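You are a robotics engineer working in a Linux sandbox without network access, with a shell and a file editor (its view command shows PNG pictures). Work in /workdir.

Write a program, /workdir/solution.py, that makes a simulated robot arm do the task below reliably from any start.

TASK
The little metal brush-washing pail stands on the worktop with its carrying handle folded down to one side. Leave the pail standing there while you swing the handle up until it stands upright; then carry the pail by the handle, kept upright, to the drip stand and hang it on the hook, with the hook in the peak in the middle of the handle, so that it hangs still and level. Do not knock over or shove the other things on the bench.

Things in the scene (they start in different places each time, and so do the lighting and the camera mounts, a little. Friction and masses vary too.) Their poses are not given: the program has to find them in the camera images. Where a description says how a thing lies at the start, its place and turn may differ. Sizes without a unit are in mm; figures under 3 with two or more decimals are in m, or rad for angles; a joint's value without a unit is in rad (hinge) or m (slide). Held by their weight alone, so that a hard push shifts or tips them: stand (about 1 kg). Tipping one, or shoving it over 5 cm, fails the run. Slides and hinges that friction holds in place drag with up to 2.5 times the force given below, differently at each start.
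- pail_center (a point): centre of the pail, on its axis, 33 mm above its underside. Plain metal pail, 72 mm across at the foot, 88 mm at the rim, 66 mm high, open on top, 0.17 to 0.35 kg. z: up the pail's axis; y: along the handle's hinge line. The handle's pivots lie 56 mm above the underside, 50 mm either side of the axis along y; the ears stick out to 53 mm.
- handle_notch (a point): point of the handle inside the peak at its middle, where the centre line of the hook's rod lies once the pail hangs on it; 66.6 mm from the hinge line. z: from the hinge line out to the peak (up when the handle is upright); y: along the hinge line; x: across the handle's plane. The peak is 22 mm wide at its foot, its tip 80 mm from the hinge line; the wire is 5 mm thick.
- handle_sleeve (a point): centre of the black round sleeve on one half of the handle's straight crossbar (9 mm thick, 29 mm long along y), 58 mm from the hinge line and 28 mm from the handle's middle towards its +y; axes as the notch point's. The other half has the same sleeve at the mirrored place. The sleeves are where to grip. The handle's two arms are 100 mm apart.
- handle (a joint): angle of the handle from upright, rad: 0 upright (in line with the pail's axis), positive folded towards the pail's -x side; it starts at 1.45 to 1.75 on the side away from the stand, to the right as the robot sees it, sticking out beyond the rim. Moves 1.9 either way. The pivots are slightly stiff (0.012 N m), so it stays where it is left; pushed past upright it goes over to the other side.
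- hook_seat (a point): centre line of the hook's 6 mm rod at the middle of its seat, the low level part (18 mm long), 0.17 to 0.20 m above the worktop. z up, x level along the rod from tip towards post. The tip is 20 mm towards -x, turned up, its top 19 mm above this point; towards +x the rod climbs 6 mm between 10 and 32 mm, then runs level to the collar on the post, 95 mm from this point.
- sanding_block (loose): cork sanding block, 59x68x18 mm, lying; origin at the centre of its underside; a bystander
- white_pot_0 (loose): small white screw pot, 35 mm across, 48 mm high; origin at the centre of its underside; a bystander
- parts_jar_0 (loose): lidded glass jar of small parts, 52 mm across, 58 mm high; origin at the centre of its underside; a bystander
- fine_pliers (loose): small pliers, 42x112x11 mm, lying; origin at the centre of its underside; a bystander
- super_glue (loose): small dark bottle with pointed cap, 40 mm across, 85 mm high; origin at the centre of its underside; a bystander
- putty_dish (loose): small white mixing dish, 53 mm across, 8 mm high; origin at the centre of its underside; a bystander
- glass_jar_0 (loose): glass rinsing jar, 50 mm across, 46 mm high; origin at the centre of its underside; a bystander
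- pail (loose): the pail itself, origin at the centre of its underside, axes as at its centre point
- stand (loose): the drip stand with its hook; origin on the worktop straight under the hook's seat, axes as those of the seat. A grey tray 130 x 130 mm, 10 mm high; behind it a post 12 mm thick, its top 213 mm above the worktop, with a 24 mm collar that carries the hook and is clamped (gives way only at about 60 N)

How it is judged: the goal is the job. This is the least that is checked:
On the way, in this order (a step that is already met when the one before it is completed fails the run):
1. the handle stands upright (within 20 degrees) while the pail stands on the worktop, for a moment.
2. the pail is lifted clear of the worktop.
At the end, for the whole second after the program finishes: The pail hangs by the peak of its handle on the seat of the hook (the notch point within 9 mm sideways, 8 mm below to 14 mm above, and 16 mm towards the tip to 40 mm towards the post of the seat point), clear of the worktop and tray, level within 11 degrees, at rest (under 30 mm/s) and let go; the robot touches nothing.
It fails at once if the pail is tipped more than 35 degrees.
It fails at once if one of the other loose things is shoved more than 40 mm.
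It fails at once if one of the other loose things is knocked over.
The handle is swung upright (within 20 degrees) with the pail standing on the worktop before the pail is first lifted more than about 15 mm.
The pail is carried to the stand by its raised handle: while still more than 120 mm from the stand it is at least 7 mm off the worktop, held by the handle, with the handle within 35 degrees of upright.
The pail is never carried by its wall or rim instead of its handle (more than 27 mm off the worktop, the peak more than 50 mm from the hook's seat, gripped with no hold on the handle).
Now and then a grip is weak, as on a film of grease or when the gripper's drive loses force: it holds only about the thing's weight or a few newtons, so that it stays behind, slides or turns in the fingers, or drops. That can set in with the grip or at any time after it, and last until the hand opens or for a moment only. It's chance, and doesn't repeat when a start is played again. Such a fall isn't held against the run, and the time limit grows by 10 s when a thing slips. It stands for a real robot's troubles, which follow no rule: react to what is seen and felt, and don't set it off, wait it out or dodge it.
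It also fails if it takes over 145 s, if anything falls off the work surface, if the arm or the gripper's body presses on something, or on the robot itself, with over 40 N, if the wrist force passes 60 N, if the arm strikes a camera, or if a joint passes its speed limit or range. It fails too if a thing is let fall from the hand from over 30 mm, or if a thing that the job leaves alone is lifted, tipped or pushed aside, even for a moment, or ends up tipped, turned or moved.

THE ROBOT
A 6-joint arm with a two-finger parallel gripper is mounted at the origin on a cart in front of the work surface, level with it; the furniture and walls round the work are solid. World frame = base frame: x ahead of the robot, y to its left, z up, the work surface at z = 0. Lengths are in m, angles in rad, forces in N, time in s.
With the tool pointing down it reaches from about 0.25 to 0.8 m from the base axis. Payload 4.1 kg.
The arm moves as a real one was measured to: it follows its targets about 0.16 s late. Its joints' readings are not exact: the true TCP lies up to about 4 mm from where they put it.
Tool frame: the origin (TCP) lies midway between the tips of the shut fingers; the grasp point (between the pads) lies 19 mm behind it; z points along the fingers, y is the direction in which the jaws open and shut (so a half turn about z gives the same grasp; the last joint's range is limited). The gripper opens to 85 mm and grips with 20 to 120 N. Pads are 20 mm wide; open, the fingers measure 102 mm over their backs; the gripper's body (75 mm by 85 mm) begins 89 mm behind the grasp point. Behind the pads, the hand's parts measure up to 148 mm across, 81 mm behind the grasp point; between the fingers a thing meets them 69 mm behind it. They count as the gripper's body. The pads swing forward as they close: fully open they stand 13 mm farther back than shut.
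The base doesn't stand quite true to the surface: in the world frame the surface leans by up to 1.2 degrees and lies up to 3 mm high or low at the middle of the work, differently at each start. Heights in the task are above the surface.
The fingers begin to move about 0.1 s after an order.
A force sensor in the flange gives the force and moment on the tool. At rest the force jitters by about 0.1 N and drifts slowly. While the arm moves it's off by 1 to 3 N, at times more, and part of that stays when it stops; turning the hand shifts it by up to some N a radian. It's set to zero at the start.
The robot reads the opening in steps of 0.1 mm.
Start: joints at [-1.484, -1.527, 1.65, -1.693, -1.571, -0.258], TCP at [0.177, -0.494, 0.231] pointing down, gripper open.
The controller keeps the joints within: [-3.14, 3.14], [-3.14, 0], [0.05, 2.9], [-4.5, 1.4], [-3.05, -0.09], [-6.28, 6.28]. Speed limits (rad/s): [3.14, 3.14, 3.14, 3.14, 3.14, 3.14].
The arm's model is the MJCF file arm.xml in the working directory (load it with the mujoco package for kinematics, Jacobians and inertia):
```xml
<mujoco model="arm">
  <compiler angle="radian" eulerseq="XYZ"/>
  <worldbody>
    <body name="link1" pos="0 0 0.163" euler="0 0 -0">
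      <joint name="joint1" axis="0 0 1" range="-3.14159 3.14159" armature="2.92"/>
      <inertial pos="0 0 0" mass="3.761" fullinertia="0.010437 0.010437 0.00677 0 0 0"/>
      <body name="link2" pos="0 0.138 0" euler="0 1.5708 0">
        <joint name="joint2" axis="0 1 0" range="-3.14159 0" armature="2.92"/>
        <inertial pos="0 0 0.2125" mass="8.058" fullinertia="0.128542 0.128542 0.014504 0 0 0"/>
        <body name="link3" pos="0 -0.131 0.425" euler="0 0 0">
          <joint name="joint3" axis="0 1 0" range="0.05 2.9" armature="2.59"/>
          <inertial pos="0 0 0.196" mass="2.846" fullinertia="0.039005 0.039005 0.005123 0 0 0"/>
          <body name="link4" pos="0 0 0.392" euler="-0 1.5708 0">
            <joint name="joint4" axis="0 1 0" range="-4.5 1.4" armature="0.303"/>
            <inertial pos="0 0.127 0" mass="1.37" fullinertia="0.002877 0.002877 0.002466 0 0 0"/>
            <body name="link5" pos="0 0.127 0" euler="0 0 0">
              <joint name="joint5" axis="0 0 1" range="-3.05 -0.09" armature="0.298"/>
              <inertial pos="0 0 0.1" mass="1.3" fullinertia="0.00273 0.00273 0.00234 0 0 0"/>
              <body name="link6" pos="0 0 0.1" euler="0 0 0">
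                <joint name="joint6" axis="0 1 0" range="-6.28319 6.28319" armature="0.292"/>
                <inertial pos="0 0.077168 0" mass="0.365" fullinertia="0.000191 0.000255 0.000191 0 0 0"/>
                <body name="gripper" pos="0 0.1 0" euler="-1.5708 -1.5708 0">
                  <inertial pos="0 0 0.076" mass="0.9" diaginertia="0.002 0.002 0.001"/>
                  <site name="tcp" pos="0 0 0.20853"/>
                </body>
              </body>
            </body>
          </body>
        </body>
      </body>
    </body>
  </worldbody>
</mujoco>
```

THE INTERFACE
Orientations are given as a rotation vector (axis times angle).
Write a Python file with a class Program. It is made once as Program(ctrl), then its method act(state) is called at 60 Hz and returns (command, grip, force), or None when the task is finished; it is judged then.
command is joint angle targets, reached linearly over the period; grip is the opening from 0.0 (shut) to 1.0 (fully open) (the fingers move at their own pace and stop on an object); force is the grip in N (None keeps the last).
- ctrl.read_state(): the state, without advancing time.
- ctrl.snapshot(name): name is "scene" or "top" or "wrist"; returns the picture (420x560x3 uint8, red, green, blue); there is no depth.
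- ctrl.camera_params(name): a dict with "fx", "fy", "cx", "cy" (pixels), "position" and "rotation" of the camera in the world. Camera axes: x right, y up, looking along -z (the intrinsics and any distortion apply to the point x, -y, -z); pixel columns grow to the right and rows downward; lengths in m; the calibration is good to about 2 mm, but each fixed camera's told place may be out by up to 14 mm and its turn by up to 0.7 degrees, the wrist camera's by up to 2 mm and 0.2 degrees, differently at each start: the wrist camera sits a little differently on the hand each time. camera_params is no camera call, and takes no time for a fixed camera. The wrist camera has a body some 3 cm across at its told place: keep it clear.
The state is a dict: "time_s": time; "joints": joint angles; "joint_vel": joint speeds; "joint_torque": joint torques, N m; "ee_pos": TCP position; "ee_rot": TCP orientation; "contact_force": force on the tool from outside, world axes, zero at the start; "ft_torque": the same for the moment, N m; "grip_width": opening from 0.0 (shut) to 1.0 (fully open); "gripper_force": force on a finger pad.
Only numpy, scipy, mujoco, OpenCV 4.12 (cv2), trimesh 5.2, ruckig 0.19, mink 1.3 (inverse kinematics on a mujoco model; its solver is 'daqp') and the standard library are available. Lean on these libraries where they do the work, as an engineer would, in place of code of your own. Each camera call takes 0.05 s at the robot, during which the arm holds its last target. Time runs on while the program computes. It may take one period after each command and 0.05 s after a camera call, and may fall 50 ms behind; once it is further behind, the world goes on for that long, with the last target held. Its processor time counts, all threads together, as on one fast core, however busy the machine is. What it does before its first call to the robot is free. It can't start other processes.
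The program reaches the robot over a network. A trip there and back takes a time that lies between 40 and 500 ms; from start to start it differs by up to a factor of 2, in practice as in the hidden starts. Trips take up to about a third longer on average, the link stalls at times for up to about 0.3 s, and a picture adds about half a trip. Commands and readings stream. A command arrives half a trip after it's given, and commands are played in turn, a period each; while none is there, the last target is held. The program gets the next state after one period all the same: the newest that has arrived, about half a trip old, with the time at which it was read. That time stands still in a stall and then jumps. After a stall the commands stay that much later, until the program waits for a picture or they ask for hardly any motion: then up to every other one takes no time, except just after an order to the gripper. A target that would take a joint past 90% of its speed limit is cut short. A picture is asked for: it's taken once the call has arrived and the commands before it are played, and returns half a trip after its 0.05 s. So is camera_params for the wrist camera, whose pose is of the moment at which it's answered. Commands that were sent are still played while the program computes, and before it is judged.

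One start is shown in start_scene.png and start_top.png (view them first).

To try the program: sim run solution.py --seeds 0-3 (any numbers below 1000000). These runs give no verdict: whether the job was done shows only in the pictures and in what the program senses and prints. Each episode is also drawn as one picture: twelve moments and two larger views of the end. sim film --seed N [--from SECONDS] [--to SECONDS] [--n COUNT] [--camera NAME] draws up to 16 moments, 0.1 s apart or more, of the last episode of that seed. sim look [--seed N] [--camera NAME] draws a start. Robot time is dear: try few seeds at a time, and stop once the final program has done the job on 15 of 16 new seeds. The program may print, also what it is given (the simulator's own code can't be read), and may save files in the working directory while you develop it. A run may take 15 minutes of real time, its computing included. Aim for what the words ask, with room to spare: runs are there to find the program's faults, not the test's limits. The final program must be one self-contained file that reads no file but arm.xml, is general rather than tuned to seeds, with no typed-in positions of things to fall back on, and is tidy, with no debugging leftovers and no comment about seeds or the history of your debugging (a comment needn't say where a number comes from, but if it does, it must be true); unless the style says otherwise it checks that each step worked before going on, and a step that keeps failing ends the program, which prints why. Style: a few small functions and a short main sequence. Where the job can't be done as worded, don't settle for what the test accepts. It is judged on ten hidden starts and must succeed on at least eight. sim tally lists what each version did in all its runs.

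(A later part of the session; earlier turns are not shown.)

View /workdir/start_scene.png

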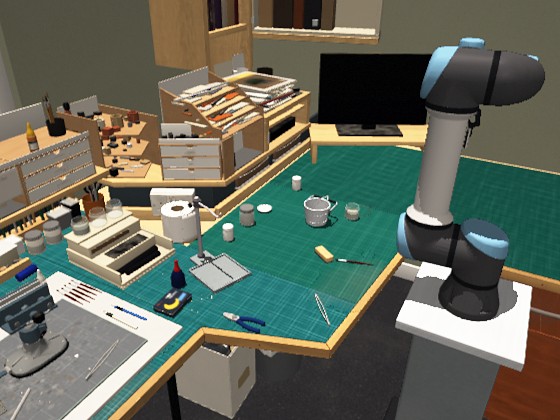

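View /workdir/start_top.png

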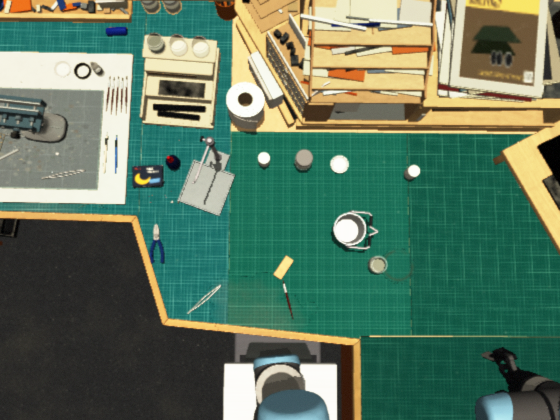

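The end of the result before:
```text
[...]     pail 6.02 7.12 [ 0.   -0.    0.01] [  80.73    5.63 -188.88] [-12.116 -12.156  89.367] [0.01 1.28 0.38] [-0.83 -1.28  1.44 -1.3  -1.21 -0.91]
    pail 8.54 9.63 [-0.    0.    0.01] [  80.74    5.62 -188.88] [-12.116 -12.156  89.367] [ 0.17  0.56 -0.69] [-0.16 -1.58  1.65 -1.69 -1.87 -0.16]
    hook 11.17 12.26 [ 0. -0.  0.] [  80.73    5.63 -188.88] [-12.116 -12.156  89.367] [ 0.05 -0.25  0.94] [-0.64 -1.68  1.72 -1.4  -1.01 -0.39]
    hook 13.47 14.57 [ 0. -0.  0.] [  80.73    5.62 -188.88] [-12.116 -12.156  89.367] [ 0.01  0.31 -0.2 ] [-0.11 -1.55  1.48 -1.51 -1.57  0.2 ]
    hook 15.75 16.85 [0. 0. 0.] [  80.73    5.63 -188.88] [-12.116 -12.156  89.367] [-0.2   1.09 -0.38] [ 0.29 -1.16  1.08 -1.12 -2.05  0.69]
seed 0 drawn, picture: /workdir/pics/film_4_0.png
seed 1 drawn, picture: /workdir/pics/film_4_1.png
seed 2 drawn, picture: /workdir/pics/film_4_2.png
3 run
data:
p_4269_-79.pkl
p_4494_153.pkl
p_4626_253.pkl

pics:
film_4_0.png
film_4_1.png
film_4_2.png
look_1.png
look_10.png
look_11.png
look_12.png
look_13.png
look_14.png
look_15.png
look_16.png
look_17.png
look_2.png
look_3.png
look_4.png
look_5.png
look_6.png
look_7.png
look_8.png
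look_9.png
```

```bash
cd /workdir; python -c "
import cv2,numpy as np,pickle,glob
for k,f in enumerate(['p_4494_153','p_4269_-79','p_4626_253']):
    D=pickle.load(open(f'data/{f}.pkl','rb'))
    I=[v[1][...,::-1] for v in D['views']]
    cv2.imwrite(f'm{k}.png',cv2.resize(np.vstack([np.hstack(I[:3]),np.hstack(I[3:])]),None,fx=1.15,fy=1.15,interpolation=cv2.INTER_CUBIC))"
```

View /workdir/m0.png

View /workdir/m1.png

View /workdir/m2.png

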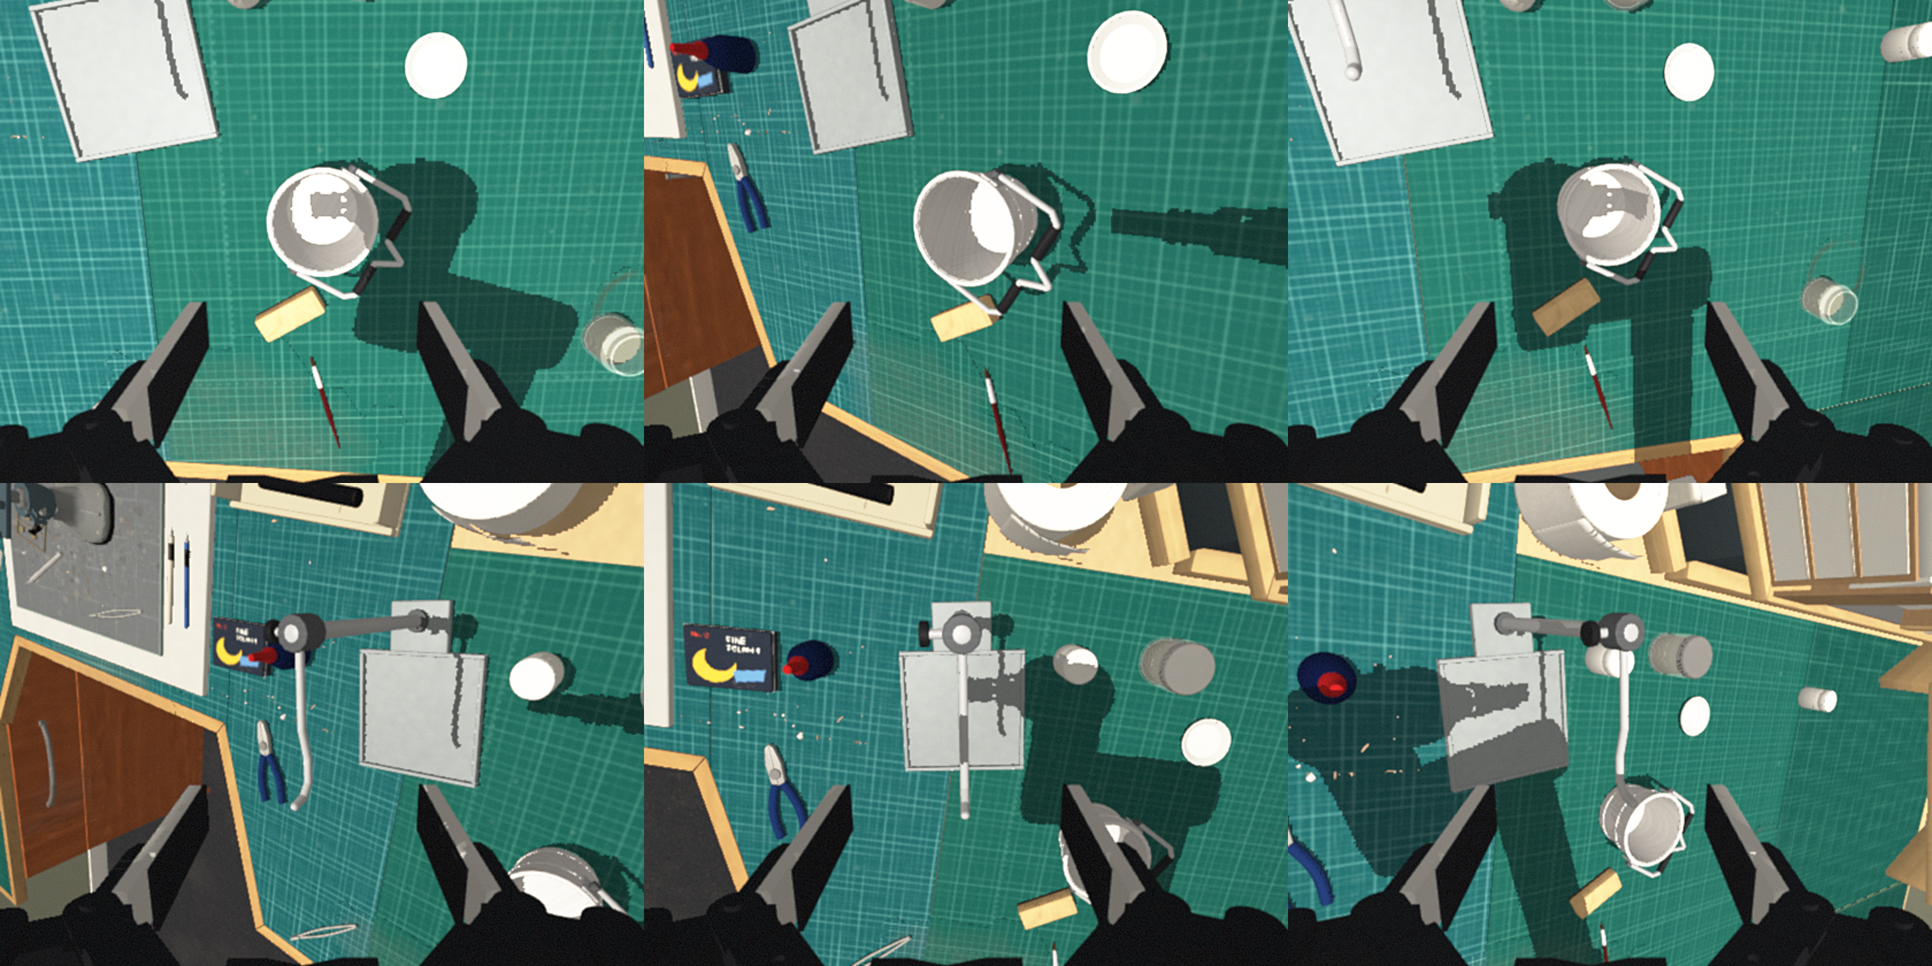

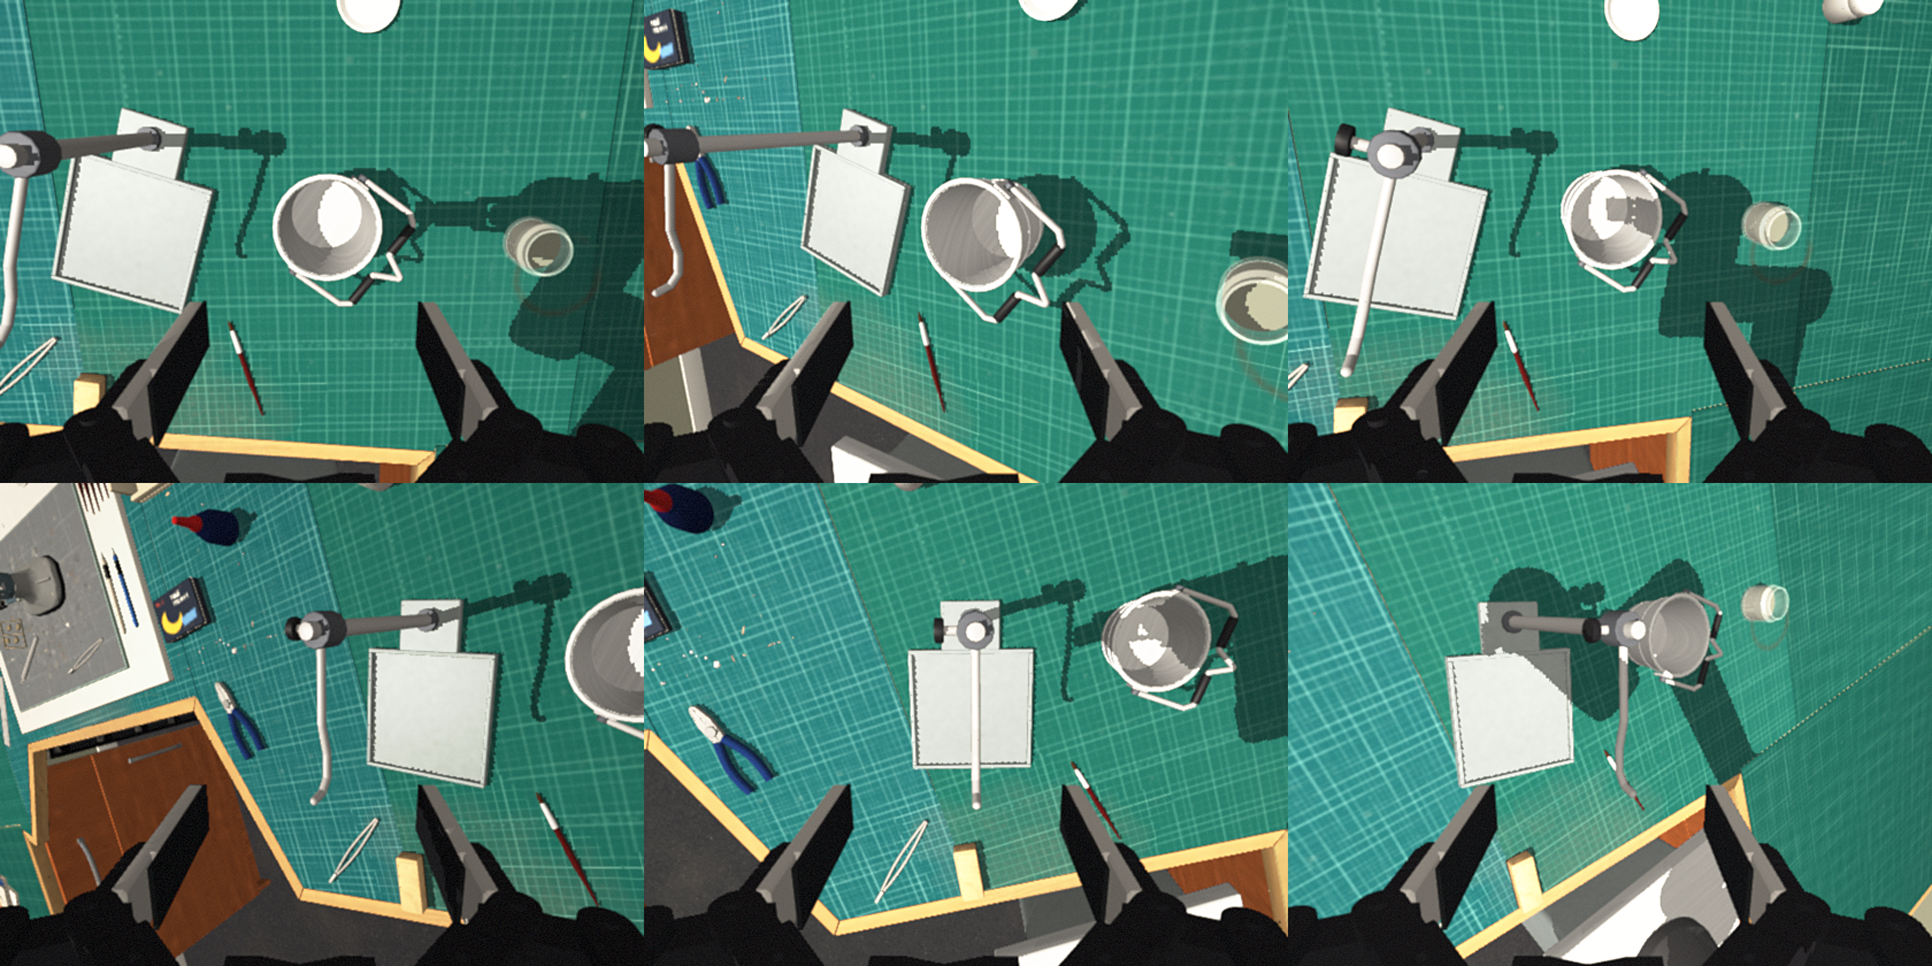

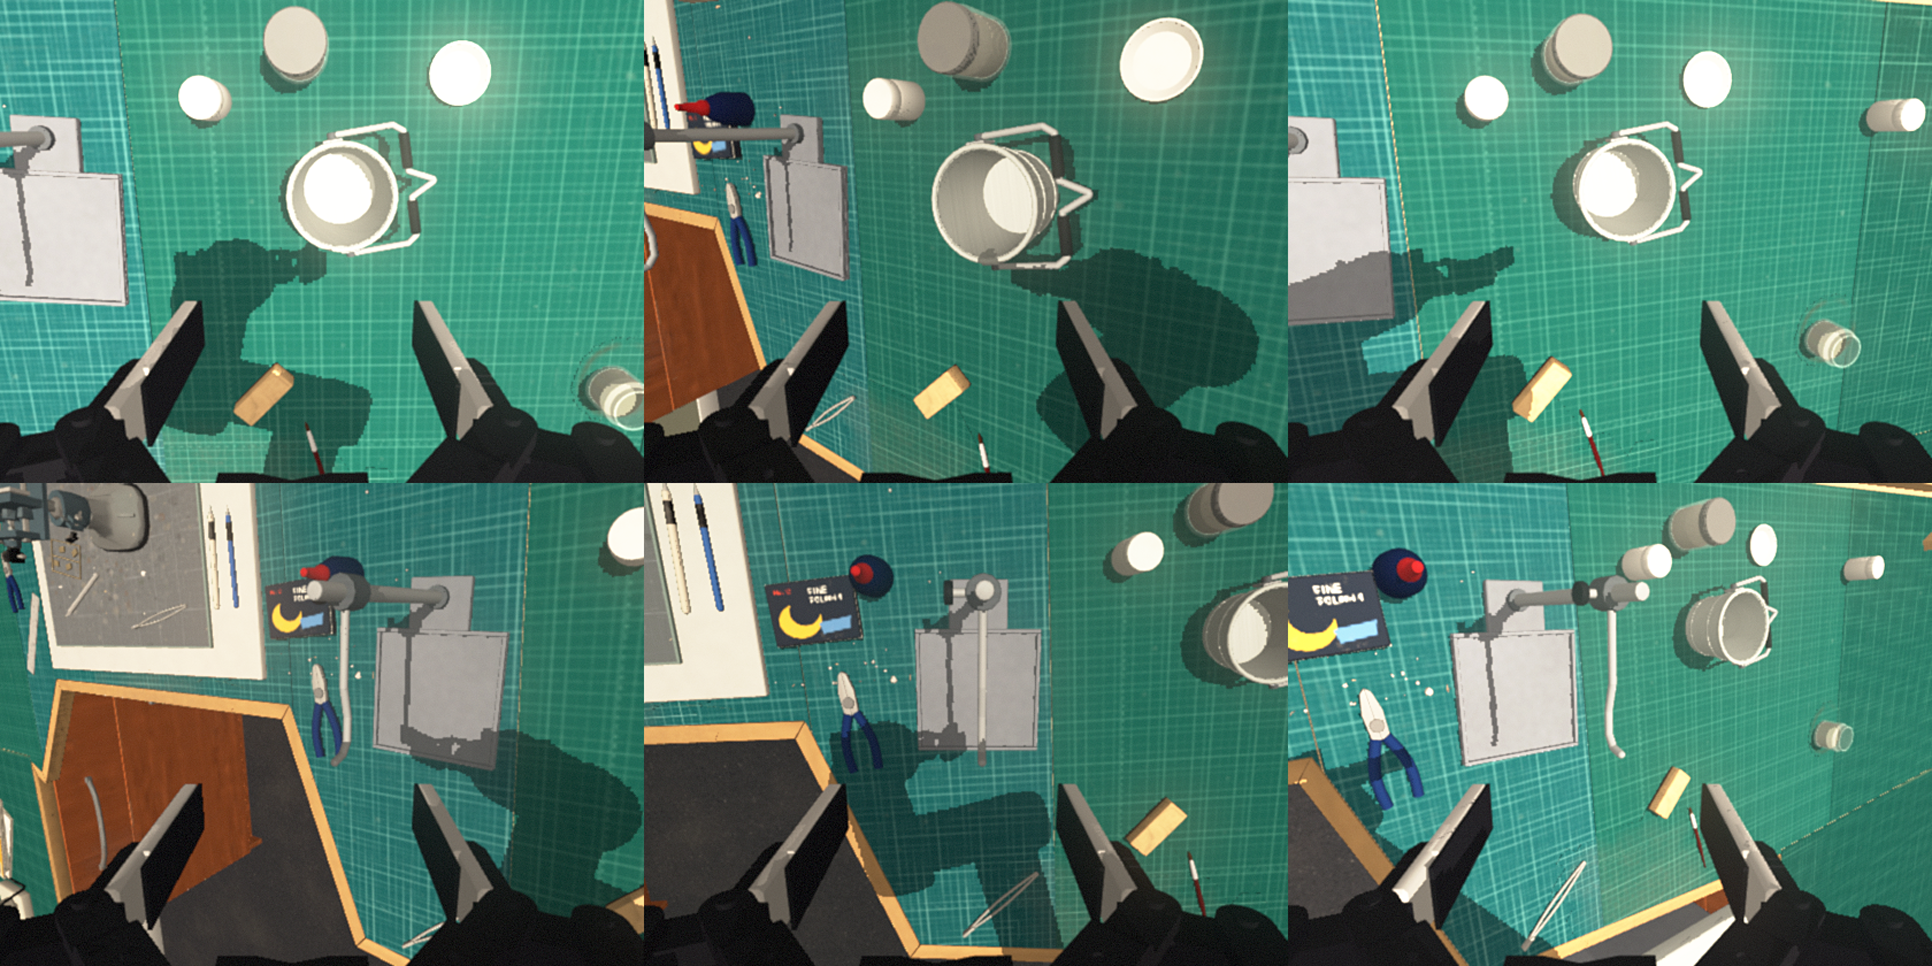

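```bash
cd /workdir; cat > dev/vis.py <<'E'
import cv2
import numpy as np
from scipy.ndimage import map_coordinates
from scipy.optimize import least_squares
from scipy.spatial.transform import Rotation as Rot
MM = 1e-3
METAL, BLACK = 0, 1
def rot(axes, angles):
    return Rot.from_euler(axes, angles).as_matrix()
def unit(v):
    return v / (np.linalg.norm(v, axis=-1, keepdims=True) + 1e-12)
def ramp(x, lo, hi):
    return np.clip((x - lo) / (hi - lo), 0, 1)

class View:
    def __init__(self, image, params):
        self.image = image
        self.focal = np.array([params["fx"], params["fy"]])
        self.centre = np.array([params["cx"], params["cy"]])
        self.pos = np.array(params["position"])
        self.rot = Rot.from_rotvec(params["rotation"]).as_matrix() * [1, -1, -1]
        r, g, b = np.moveaxis(cv2.GaussianBlur(image.astype(np.float32), (0, 0), 0.6), -1, 0)
        grey = ramp(r / (g + 4), 0.5, 0.85) * ramp(b / (r + 4), 0.62, 0.74)
        self.masks = np.stack([grey * ramp(g, 45, 65), ramp(r / (g + 4), 0.4, 0.7) * ramp(g, 85, 55)])
    def project(self, points):
        p = (points - self.pos) @ self.rot
        return p[..., :2] / p[..., 2:] * self.focal + self.centre
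    def sample(self, colour, px):
        return map_coordinates(self.masks, [np.broadcast_to(colour, px.shape[:-1]), px[..., 1], px[..., 0]], order=1)

def wire(corners, radius, colour=METAL, step=4):
    rows = []
    for a, b in zip(np.array(corners[:-1], float), np.array(corners[1:], float)):
        n = max(1, round(np.linalg.norm(b - a) / step))
        rows += [[*(a + (b - a) * (i + 0.5) / n) * MM, *unit(b - a), radius * MM, colour] for i in range(n)]
    return np.array(rows)
def ring(radius, z, thick):
    return wire([(radius * np.cos(a), radius * np.sin(a), z) for a in np.linspace(0, 2 * np.pi, 49)], thick, step=9)
def placed(wires, R, pos):
    return np.hstack([wires[:, :3] @ R.T + pos, wires[:, 3:6] @ R.T, wires[:, 6:]])

RIM = ring(43.5, 65, 2)
HANDLE = np.vstack([w for s in (1, -1) for w in (
    wire([(0, 50*s, 6), (0, 50*s, 50), (0, 44*s, 58)], 2.5), wire([(0, 11*s, 60), (0, 0, 80)], 2.5),
    wire([(0, 15*s, 58), (0, 41*s, 58)], 4.5, BLACK, 2))])
HOOK = np.vstack([wire([(-20, 0, 16), (-16,0,5), (-9, 0, 0), (10, 0, 0), (32, 0, 6), (92, 0, 6)], 3, step=3), wire([(107,0,-140),(107,0,-20)],6,step=8)])

def pail_model(p):
    x, y, z, yaw, fold, a, b = p
    local = np.vstack([RIM, placed(HANDLE, rot("y", -fold), [0, 0, 0.056])])
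    return placed(local, rot("ZXY", [yaw, a, b]), [x, y, z])
def hook_model(p):
    return placed(HOOK, rot("ZXY", p[3:]), p[:3])

def outline(view, wires):
    side = unit(np.cross(wires[:, 3:6], wires[:, :3] - view.pos)) * np.array([1, -1])[:, None, None]
    edge = wires[:, :3] + wires[:, 6:7] * side
    px = view.project(edge)
    return px, unit(view.project(edge + MM * side) - px)

def contrast(view, wires, gap=2.0):
    px, out = outline(view, wires)
    return np.maximum(view.sample(wires[:, 7], px - gap * out) - view.sample(wires[:, 7], px + gap * out), 0).mean()

def find_edges(view, wires, reach):
    px, out = outline(view, wires)
    steps = np.arange(-reach - 1, reach + 1.1, 0.5)
    profile = view.sample(wires[:, 7:8], px[..., None, :] + steps[:, None] * out[..., None, :])
    drop, steps = np.maximum(profile[..., :-4] - profile[..., 4:], 0), steps[2:-2]
    best = steps[np.argmax(drop * (1 - 0.5 * abs(steps) / reach), -1)]
    near = drop * (abs(steps - best[..., None]) <= 1.5)
    shift = (near * steps).sum(-1) / (near.sum(-1) + 1e-9)
    return px + shift[..., None] * out, out, near.max(-1) > 0.4

def fit(model, guess, spread, views, reaches=(10, 6, 4, 2.5, 2.5)):
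    guess = np.array(guess, float); p = guess
    for reach in reaches:
        found = [find_edges(v, model(p), reach) for v in views]
        def misfit(p):
            wires = model(p)
            return np.concatenate([((outline(v, wires)[0] - px) * out).sum(-1)[ok] for v, (px, out, ok) in zip(views, found)])
        p = least_squares(lambda p: np.r_[misfit(p), (p - guess) / spread], p, loss="soft_l1", f_scale=reach / 5, x_scale="jac", max_nfev=6).x
    m = misfit(p)
    return p, (np.sum(abs(m) < 1.2) / (2 * len(model(p)) * len(views)), np.sqrt(np.mean(m**2)), np.mean(m))

def draw(v, wires, S=3, half=90):
    im = cv2.resize(v.image[..., ::-1], None, fx=S, fy=S, interpolation=cv2.INTER_CUBIC)
    px, _ = outline(v, wires); ok = find_edges(v, wires, 2.5)[2]
    for q, k in zip(px.reshape(-1, 2), ok.ravel()):
        cv2.circle(im, tuple(np.round((q + .5) * S - .5).astype(int).tolist()), 1, (0, 0, 255) if k else (255, 128, 0), -1)
    c = (px.reshape(-1,2).max(0)+px.reshape(-1,2).min(0))/2
    return cv2.getRectSubPix(im, (2*half*S, 2*half*S), tuple((c * S).round().tolist()))
E
cat > dev/t2.py <<'E'
import sys,pickle,time; sys.path.insert(0,'dev')
from vis import *
O=[];H=[]
for f in ['p_4494_153','p_4269_-79','p_4626_253']:
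    D=pickle.load(open(f'data/{f}.pkl','rb'))
    V=[View(v[1],v[2]) for v in D['views']]
    t=time.time()
    x,y=D['p'][1:]
    G=np.arange(-.04,.041,.003)
    _,x,y=max((sum(contrast(v,placed(RIM,np.eye(3),[x+a,y+b,0]),3) for v in V[:2]),x+a,y+b) for a in G for b in G)
    _,yaw,fold=max((sum(contrast(v,pail_model([x,y,0,a,b,0,0]),3) for v in V[:2]),a,b) for a in np.arange(0,np.pi,.06) for b in np.arange(-1.9,1.91,.1))
    print(time.time()-t); t=time.time()
    for vs in (V[:3],V[:2],V[1:3],V[:1],V[1:2],V[2:3]):
        p,q=fit(pail_model,[x,y,0,yaw,fold,0,0],np.array([.02,.02,.005,.3,.3,.005,.005]),vs)
        print(np.round(p[:3]*1e3,1),np.round(p[3:],3),np.round(q,2))
        if len(vs)==3: O.append(np.hstack([draw(v,pail_model(p),4,75) for v in V[:3]]))
    print(time.time()-t)
    x,y,yaw=D['st'][1:]
    _,a,b,z=max((sum(contrast(v,hook_model(np.r_[x+a,y+b,z,yaw,0,0]),3) for v in V[3:]),a,b,z) for a in np.arange(-.03,.031,.01) for b in np.arange(-.03,.031,.003) for z in np.arange(.16,.21,.004))
    for vs in (V[3:],V[3::2]):
        p,q=fit(hook_model,[x+a,y+b,z,yaw,0,0],np.array([.02,.02,.02,.1,.01,.01]),vs)
        print('hook',np.round(p[:3]*1e3,1),np.round(p[3:],3),np.round(q,2))
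    H.append(np.hstack([draw(v,hook_model(p),3,105) for v in V[3:]]))
cv2.imwrite('m0.png',np.vstack(O));cv2.imwrite('m1.png',np.vstack(H))
E
python dev/t2.py
```

View /workdir/m0.png

View /workdir/m1.png

```text
1.8415014743804932
[538.8 -19.9   3.1] [1.052e+00 1.667e+00 2.000e-02 1.000e-03] [ 0.63  0.73 -0.31]
[539.1 -20.    3.4] [ 1.051  1.669  0.019 -0.   ] [ 0.62  0.72 -0.29]
[539.1 -20.1   3.1] [ 1.051e+00  1.666e+00  1.100e-02 -1.000e-03] [ 0.59  0.76 -0.32]
[540.6 -19.9   6.8] [1.053 1.67  0.003 0.   ] [ 0.69  0.59 -0.18]
[541.1 -22.2   5.8] [ 1.054e+00  1.641e+00  1.000e-03 -2.000e-03] [ 0.57  0.76 -0.2 ]
[540.4 -18.    7.6] [1.056 1.663 0.003 0.002] [ 0.62  0.72 -0.23]
0.7904922962188721
hook [650.6 142.7 199.2] [ 0.176  0.043 -0.002] [ 0.48  0.85 -0.33]
hook [650.6 142.7 199.1] [ 0.176  0.043 -0.002] [ 0.61  0.89 -0.34]
2.5421559810638428
[ 495.1 -108.3   -1.6] [0.938 1.589 0.004 0.004] [ 0.64  0.67 -0.19]
[ 495.4 -108.2   -1.5] [9.36e-01 1.59e+00 2.00e-03 1.00e-03] [ 0.65  0.68 -0.18]
[ 495.3 -108.2   -1.8] [9.390e-01 1.582e+00 1.000e-03 1.000e-03] [ 0.61  0.67 -0.2 ]
[ 496.1 -108.1    1.6] [0.933 1.616 0.002 0.   ] [ 0.67  0.66 -0.1 ]
[ 496.1 -109.1   -0.8] [ 9.400e-01  1.568e+00 -1.000e-03 -1.000e-03] [ 0.59  0.68 -0.13]
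[ 496.3 -106.4    2.2] [9.400e-01 1.586e+00 1.000e-03 1.000e-03] [ 0.66  0.61 -0.14]
0.7771744728088379
hook [477.1  78.1 187.9] [-0.3    0.001  0.001] [ 0.51  0.55 -0.37]
hook [477.1  78.  187.9] [-0.3    0.     0.001] [ 0.67  0.56 -0.37]
2.497088670730591
[ 6.379e+02 -4.240e+01  2.000e-01] [ 1.737e+00  1.688e+00  9.000e-03 -1.000e-03] [ 0.45  0.77 -0.51]
[638.3 -42.6   0.8] [1.735e+00 1.697e+00 2.000e-03 1.000e-03] [ 0.47  0.76 -0.45]
[638.1 -42.3  -0. ] [ 1.736e+00  1.687e+00  2.000e-03 -1.000e-03] [ 0.49  0.74 -0.43]
[639.5 -41.6   5.9] [1.724 1.714 0.    0.   ] [ 0.39  0.65 -0.42]
[638.5 -43.1   1.2] [ 1.736  1.676 -0.    -0.   ] [ 0.62  0.66 -0.26]
[639.  -39.5   5. ] [1.732 1.679 0.    0.   ] [ 0.41  0.67 -0.47]
0.730154275894165
hook [591.7 233.  169.3] [-0.048  0.256  0.047] [ 0.4   1.08 -0.35]
hook [584.1 232.6 168. ] [-0.055 -0.089  0.023] [ 0.61  1.   -0.43]
```

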